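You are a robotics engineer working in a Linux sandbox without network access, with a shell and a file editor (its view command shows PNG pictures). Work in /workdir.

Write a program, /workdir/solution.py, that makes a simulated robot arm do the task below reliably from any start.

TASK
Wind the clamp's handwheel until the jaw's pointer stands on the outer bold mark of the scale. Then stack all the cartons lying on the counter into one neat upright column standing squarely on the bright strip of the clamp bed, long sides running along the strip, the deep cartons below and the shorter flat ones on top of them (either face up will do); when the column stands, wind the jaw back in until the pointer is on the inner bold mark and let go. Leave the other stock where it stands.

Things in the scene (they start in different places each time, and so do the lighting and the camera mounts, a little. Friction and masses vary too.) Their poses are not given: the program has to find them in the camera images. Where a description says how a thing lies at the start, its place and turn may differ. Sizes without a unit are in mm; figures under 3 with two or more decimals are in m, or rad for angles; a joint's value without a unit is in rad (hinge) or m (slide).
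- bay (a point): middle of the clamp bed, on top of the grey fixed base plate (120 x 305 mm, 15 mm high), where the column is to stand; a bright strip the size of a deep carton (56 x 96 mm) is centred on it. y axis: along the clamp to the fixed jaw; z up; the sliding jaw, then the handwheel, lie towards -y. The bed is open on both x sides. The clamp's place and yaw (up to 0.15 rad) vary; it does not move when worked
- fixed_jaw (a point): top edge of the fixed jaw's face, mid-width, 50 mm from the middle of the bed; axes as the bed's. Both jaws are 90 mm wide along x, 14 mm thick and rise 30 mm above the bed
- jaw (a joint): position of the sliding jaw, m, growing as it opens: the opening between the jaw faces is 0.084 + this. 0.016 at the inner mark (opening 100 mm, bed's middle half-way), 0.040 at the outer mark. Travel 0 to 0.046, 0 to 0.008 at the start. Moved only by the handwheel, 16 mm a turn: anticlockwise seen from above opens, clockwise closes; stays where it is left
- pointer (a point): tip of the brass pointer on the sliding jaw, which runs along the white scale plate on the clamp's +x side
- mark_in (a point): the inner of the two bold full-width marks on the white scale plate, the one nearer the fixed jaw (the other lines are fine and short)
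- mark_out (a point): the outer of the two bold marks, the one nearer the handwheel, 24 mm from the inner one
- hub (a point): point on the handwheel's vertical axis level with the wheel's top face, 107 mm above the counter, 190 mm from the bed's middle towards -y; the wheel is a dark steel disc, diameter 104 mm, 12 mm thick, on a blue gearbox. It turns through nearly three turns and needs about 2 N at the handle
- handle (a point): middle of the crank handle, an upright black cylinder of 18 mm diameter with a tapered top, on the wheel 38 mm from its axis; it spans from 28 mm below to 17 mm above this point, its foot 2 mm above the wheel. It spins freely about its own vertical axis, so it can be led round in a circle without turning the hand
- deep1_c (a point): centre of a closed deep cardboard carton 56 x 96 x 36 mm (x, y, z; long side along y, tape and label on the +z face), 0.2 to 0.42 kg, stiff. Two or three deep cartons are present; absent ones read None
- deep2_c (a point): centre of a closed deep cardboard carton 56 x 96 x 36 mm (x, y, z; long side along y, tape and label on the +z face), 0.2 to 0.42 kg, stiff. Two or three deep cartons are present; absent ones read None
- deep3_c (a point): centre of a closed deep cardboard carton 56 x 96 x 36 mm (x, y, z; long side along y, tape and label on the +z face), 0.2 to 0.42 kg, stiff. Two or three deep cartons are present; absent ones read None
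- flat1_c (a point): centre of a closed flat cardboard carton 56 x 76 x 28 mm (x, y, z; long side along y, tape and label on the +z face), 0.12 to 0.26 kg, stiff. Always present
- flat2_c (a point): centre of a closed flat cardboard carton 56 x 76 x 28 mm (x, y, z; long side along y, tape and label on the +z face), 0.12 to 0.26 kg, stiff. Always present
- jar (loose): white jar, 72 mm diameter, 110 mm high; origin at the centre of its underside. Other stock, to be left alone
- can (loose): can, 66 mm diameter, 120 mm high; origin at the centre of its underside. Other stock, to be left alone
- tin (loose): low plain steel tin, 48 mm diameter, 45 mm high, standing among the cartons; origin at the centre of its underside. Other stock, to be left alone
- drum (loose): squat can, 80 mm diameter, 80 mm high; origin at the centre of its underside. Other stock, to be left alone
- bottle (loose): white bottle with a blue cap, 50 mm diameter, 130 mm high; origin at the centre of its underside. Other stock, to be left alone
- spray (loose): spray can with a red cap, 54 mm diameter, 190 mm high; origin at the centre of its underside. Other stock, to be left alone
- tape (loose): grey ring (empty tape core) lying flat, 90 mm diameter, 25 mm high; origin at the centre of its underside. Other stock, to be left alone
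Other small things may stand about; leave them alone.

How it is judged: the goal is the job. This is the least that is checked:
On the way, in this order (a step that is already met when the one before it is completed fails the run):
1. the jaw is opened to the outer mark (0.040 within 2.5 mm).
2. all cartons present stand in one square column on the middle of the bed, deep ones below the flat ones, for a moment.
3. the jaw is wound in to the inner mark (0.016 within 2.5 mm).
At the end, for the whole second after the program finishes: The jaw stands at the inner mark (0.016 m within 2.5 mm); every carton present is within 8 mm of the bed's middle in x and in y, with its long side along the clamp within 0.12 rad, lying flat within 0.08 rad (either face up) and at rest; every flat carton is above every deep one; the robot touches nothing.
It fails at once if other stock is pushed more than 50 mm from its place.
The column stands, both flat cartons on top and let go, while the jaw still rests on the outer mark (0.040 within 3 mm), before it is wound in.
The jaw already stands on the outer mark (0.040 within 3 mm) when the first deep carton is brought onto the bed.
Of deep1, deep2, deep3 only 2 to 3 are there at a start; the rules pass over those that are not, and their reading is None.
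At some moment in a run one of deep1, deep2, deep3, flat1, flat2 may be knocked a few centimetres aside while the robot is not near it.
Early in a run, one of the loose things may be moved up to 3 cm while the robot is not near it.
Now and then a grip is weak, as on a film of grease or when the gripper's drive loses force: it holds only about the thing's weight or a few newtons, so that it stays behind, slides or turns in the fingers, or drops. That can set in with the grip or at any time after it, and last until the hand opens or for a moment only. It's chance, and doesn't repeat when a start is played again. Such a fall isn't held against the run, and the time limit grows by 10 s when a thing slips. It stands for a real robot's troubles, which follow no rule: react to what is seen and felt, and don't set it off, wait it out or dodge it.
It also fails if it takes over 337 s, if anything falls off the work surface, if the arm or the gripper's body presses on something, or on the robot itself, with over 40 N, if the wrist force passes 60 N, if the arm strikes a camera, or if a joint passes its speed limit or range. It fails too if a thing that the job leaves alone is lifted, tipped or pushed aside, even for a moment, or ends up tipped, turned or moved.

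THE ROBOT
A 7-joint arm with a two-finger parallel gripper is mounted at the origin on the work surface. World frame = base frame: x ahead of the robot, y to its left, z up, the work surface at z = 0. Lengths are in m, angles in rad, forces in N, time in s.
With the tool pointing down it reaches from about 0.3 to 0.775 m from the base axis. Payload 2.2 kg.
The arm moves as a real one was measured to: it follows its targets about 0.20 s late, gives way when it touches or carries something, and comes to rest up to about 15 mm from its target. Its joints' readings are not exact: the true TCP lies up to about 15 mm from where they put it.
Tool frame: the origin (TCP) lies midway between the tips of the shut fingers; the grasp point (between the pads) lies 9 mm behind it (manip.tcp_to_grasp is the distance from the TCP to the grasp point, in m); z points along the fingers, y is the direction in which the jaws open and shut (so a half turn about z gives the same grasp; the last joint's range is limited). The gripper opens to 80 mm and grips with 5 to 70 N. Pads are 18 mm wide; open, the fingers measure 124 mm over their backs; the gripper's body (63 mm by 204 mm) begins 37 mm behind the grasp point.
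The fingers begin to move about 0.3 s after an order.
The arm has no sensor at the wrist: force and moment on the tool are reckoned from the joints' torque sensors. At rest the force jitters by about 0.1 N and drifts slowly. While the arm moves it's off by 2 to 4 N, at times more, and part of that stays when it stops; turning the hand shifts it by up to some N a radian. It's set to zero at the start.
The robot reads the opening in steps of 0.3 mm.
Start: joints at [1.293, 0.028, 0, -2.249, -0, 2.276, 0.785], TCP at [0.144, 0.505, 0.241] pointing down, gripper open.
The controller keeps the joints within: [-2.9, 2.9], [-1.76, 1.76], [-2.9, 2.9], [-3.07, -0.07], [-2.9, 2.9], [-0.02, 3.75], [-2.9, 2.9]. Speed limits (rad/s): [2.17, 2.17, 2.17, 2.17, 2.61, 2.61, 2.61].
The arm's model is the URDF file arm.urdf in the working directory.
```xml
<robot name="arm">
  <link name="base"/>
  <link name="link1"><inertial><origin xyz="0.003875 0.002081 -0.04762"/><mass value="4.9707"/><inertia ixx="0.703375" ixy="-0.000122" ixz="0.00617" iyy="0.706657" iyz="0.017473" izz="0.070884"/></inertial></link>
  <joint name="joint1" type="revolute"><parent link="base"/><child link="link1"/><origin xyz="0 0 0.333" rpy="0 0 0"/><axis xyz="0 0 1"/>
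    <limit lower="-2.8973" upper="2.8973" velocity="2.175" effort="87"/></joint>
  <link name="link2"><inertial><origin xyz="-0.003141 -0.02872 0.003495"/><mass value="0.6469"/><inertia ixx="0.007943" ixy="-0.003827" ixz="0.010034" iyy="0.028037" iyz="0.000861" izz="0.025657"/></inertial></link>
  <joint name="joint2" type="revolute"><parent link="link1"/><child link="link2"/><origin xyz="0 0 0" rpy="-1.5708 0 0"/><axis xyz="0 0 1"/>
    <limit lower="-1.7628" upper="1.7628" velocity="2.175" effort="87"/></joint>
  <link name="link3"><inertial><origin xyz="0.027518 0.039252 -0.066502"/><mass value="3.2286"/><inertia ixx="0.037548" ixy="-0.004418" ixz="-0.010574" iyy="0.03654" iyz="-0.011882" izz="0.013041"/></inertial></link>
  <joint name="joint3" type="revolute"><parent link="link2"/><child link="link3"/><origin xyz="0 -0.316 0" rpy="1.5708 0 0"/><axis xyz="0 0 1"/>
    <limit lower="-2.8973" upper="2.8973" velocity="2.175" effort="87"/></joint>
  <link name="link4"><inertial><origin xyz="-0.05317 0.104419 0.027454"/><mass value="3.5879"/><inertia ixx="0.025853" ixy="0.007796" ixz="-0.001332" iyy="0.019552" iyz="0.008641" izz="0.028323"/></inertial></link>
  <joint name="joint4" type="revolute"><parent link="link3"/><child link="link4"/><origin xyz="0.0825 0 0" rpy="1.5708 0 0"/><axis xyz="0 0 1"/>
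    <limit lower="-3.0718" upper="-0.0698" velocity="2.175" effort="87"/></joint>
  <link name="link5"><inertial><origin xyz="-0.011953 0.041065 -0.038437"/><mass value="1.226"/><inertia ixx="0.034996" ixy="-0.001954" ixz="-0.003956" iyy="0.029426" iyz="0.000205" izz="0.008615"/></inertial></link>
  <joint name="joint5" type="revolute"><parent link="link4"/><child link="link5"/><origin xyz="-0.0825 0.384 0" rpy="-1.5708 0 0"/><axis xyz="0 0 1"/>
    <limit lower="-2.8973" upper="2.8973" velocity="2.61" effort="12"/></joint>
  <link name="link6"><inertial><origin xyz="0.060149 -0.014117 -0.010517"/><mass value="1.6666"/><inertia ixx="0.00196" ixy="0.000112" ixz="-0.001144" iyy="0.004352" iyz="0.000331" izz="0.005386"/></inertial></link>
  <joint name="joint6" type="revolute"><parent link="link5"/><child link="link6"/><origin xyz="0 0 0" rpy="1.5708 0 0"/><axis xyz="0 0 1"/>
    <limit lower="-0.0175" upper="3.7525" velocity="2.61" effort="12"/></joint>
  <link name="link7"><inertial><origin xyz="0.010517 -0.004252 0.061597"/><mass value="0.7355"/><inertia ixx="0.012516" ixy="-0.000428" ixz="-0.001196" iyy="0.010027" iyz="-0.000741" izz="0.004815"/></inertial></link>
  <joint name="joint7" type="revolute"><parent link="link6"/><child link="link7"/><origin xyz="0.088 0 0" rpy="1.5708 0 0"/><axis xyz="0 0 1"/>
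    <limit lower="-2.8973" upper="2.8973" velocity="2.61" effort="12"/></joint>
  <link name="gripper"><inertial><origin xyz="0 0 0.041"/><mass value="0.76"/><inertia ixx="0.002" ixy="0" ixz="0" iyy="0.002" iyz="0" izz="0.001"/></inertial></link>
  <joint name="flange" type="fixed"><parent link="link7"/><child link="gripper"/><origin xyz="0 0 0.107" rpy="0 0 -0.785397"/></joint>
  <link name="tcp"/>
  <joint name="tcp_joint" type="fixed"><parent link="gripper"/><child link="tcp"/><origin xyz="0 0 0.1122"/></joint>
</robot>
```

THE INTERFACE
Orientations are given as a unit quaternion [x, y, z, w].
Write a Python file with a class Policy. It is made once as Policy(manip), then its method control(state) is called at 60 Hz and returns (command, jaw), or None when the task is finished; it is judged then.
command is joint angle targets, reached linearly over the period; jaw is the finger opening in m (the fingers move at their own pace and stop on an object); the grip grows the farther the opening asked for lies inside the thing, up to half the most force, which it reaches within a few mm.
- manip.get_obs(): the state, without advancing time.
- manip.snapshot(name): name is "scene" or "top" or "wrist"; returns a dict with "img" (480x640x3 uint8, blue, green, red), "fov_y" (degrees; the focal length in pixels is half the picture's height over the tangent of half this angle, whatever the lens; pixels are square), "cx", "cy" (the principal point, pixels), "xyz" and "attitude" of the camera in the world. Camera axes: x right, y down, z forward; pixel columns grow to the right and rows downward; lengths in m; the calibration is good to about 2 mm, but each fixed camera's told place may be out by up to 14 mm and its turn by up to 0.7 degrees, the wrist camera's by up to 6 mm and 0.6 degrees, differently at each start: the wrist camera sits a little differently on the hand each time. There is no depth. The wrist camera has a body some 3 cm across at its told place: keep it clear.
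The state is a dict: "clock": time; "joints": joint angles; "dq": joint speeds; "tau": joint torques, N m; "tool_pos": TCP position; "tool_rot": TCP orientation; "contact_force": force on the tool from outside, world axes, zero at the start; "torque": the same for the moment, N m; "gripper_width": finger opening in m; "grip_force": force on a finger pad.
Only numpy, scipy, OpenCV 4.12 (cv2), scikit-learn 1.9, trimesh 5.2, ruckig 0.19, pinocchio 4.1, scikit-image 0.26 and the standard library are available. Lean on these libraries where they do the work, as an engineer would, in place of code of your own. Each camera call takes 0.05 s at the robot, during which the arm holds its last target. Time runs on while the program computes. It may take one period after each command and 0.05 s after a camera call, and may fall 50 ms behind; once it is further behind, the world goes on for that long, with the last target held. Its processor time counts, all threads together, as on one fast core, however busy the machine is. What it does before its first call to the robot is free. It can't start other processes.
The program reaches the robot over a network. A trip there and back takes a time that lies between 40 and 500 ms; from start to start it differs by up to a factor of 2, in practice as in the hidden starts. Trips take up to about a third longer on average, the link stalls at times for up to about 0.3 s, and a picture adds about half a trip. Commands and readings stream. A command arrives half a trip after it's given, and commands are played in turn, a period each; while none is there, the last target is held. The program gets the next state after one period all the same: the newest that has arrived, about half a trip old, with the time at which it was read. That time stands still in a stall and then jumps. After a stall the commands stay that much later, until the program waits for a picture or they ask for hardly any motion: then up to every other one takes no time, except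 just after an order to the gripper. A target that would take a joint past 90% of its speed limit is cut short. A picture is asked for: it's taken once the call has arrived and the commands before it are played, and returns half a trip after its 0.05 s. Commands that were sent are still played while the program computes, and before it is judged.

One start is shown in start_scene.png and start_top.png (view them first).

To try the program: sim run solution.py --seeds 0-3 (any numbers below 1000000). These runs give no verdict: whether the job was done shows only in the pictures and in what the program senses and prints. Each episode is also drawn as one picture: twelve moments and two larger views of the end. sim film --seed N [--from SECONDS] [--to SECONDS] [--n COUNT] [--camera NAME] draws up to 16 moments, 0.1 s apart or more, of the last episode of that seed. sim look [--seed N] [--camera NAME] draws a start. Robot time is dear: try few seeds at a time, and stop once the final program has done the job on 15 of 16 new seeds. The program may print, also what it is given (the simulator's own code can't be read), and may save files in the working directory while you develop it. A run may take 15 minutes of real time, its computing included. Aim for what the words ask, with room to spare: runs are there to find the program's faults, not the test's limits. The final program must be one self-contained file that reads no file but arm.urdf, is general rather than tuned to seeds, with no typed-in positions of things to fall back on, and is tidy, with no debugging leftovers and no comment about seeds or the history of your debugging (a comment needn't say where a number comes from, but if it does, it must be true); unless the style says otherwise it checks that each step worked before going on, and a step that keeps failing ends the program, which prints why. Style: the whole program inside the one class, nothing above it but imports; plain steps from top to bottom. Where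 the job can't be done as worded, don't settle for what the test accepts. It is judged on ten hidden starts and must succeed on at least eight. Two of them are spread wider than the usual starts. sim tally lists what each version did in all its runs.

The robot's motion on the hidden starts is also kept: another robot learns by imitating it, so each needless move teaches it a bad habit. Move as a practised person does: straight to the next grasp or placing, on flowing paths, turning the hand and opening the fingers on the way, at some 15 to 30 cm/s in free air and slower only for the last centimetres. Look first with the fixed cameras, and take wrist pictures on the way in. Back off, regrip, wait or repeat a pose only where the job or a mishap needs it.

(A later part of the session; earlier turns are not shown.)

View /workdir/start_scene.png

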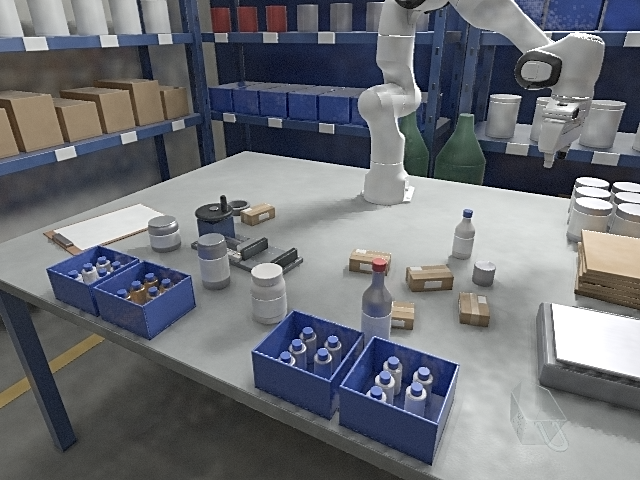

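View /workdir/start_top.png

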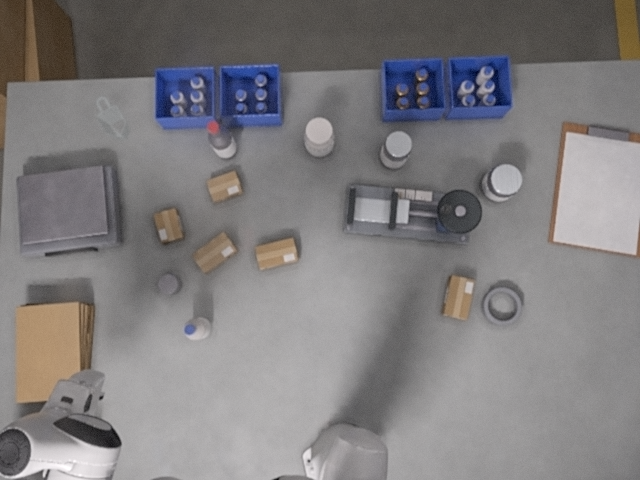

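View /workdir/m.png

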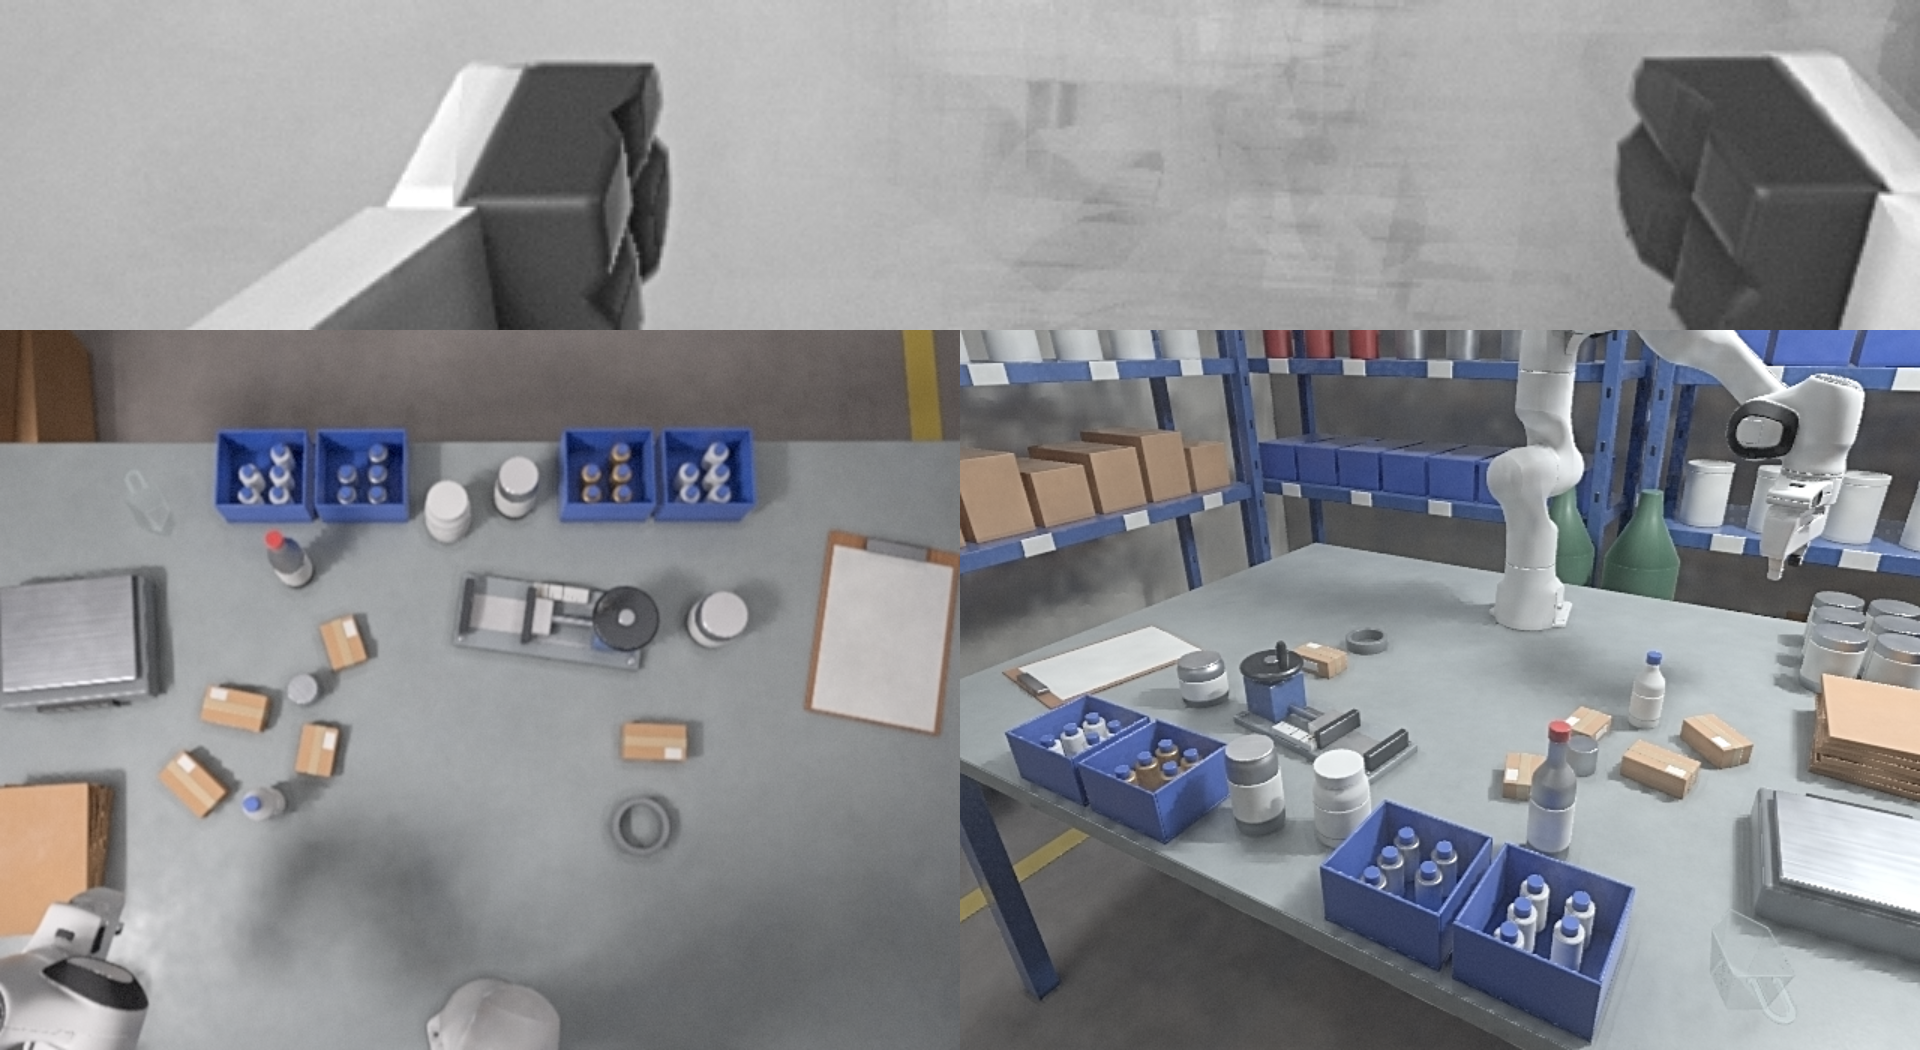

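```bash
cd /workdir; cat >> solution.py <<'E'

    @staticmethod
    def moved(frame, points):
        return points @ frame.rotation.T + frame.translation
E
OMP_NUM_THREADS=1 python off.py
```

```text
Traceback (most recent call last):
  File "/workdir/off.py", line 16, in <module>
    d=load(f'data/s{i}.pkl'); t=time.process_time(); p=mk(d); print(i,'t%.2f'%(time.process_time()-t),p.sup,p.calibration[19:],p.calibration[7:13]*1e3,np.round([s.score for s in p.stock],2)); W.append(p.calibration[7:13])
                                                       ~~^^^
  File "/workdir/off.py", line 12, in mk
    p=P(M(d)); p.sup=[]; p.state=d['st']; p.look_around(); return p
                                          ~~~~~~~~~~~~~^^
  File "/workdir/solution.py", line 102, in look_around
    self.find_cartons(top)
    ~~~~~~~~~~~~~~~~~^^^^^
  File "/workdir/solution.py", line 591, in find_cartons
    raise self.Stop(f"{deep} deep and {flat} flat cartons are seen, which can't be right")
solution.Policy.Stop: 2 deep and 0 flat cartons are seen, which can't be right
```

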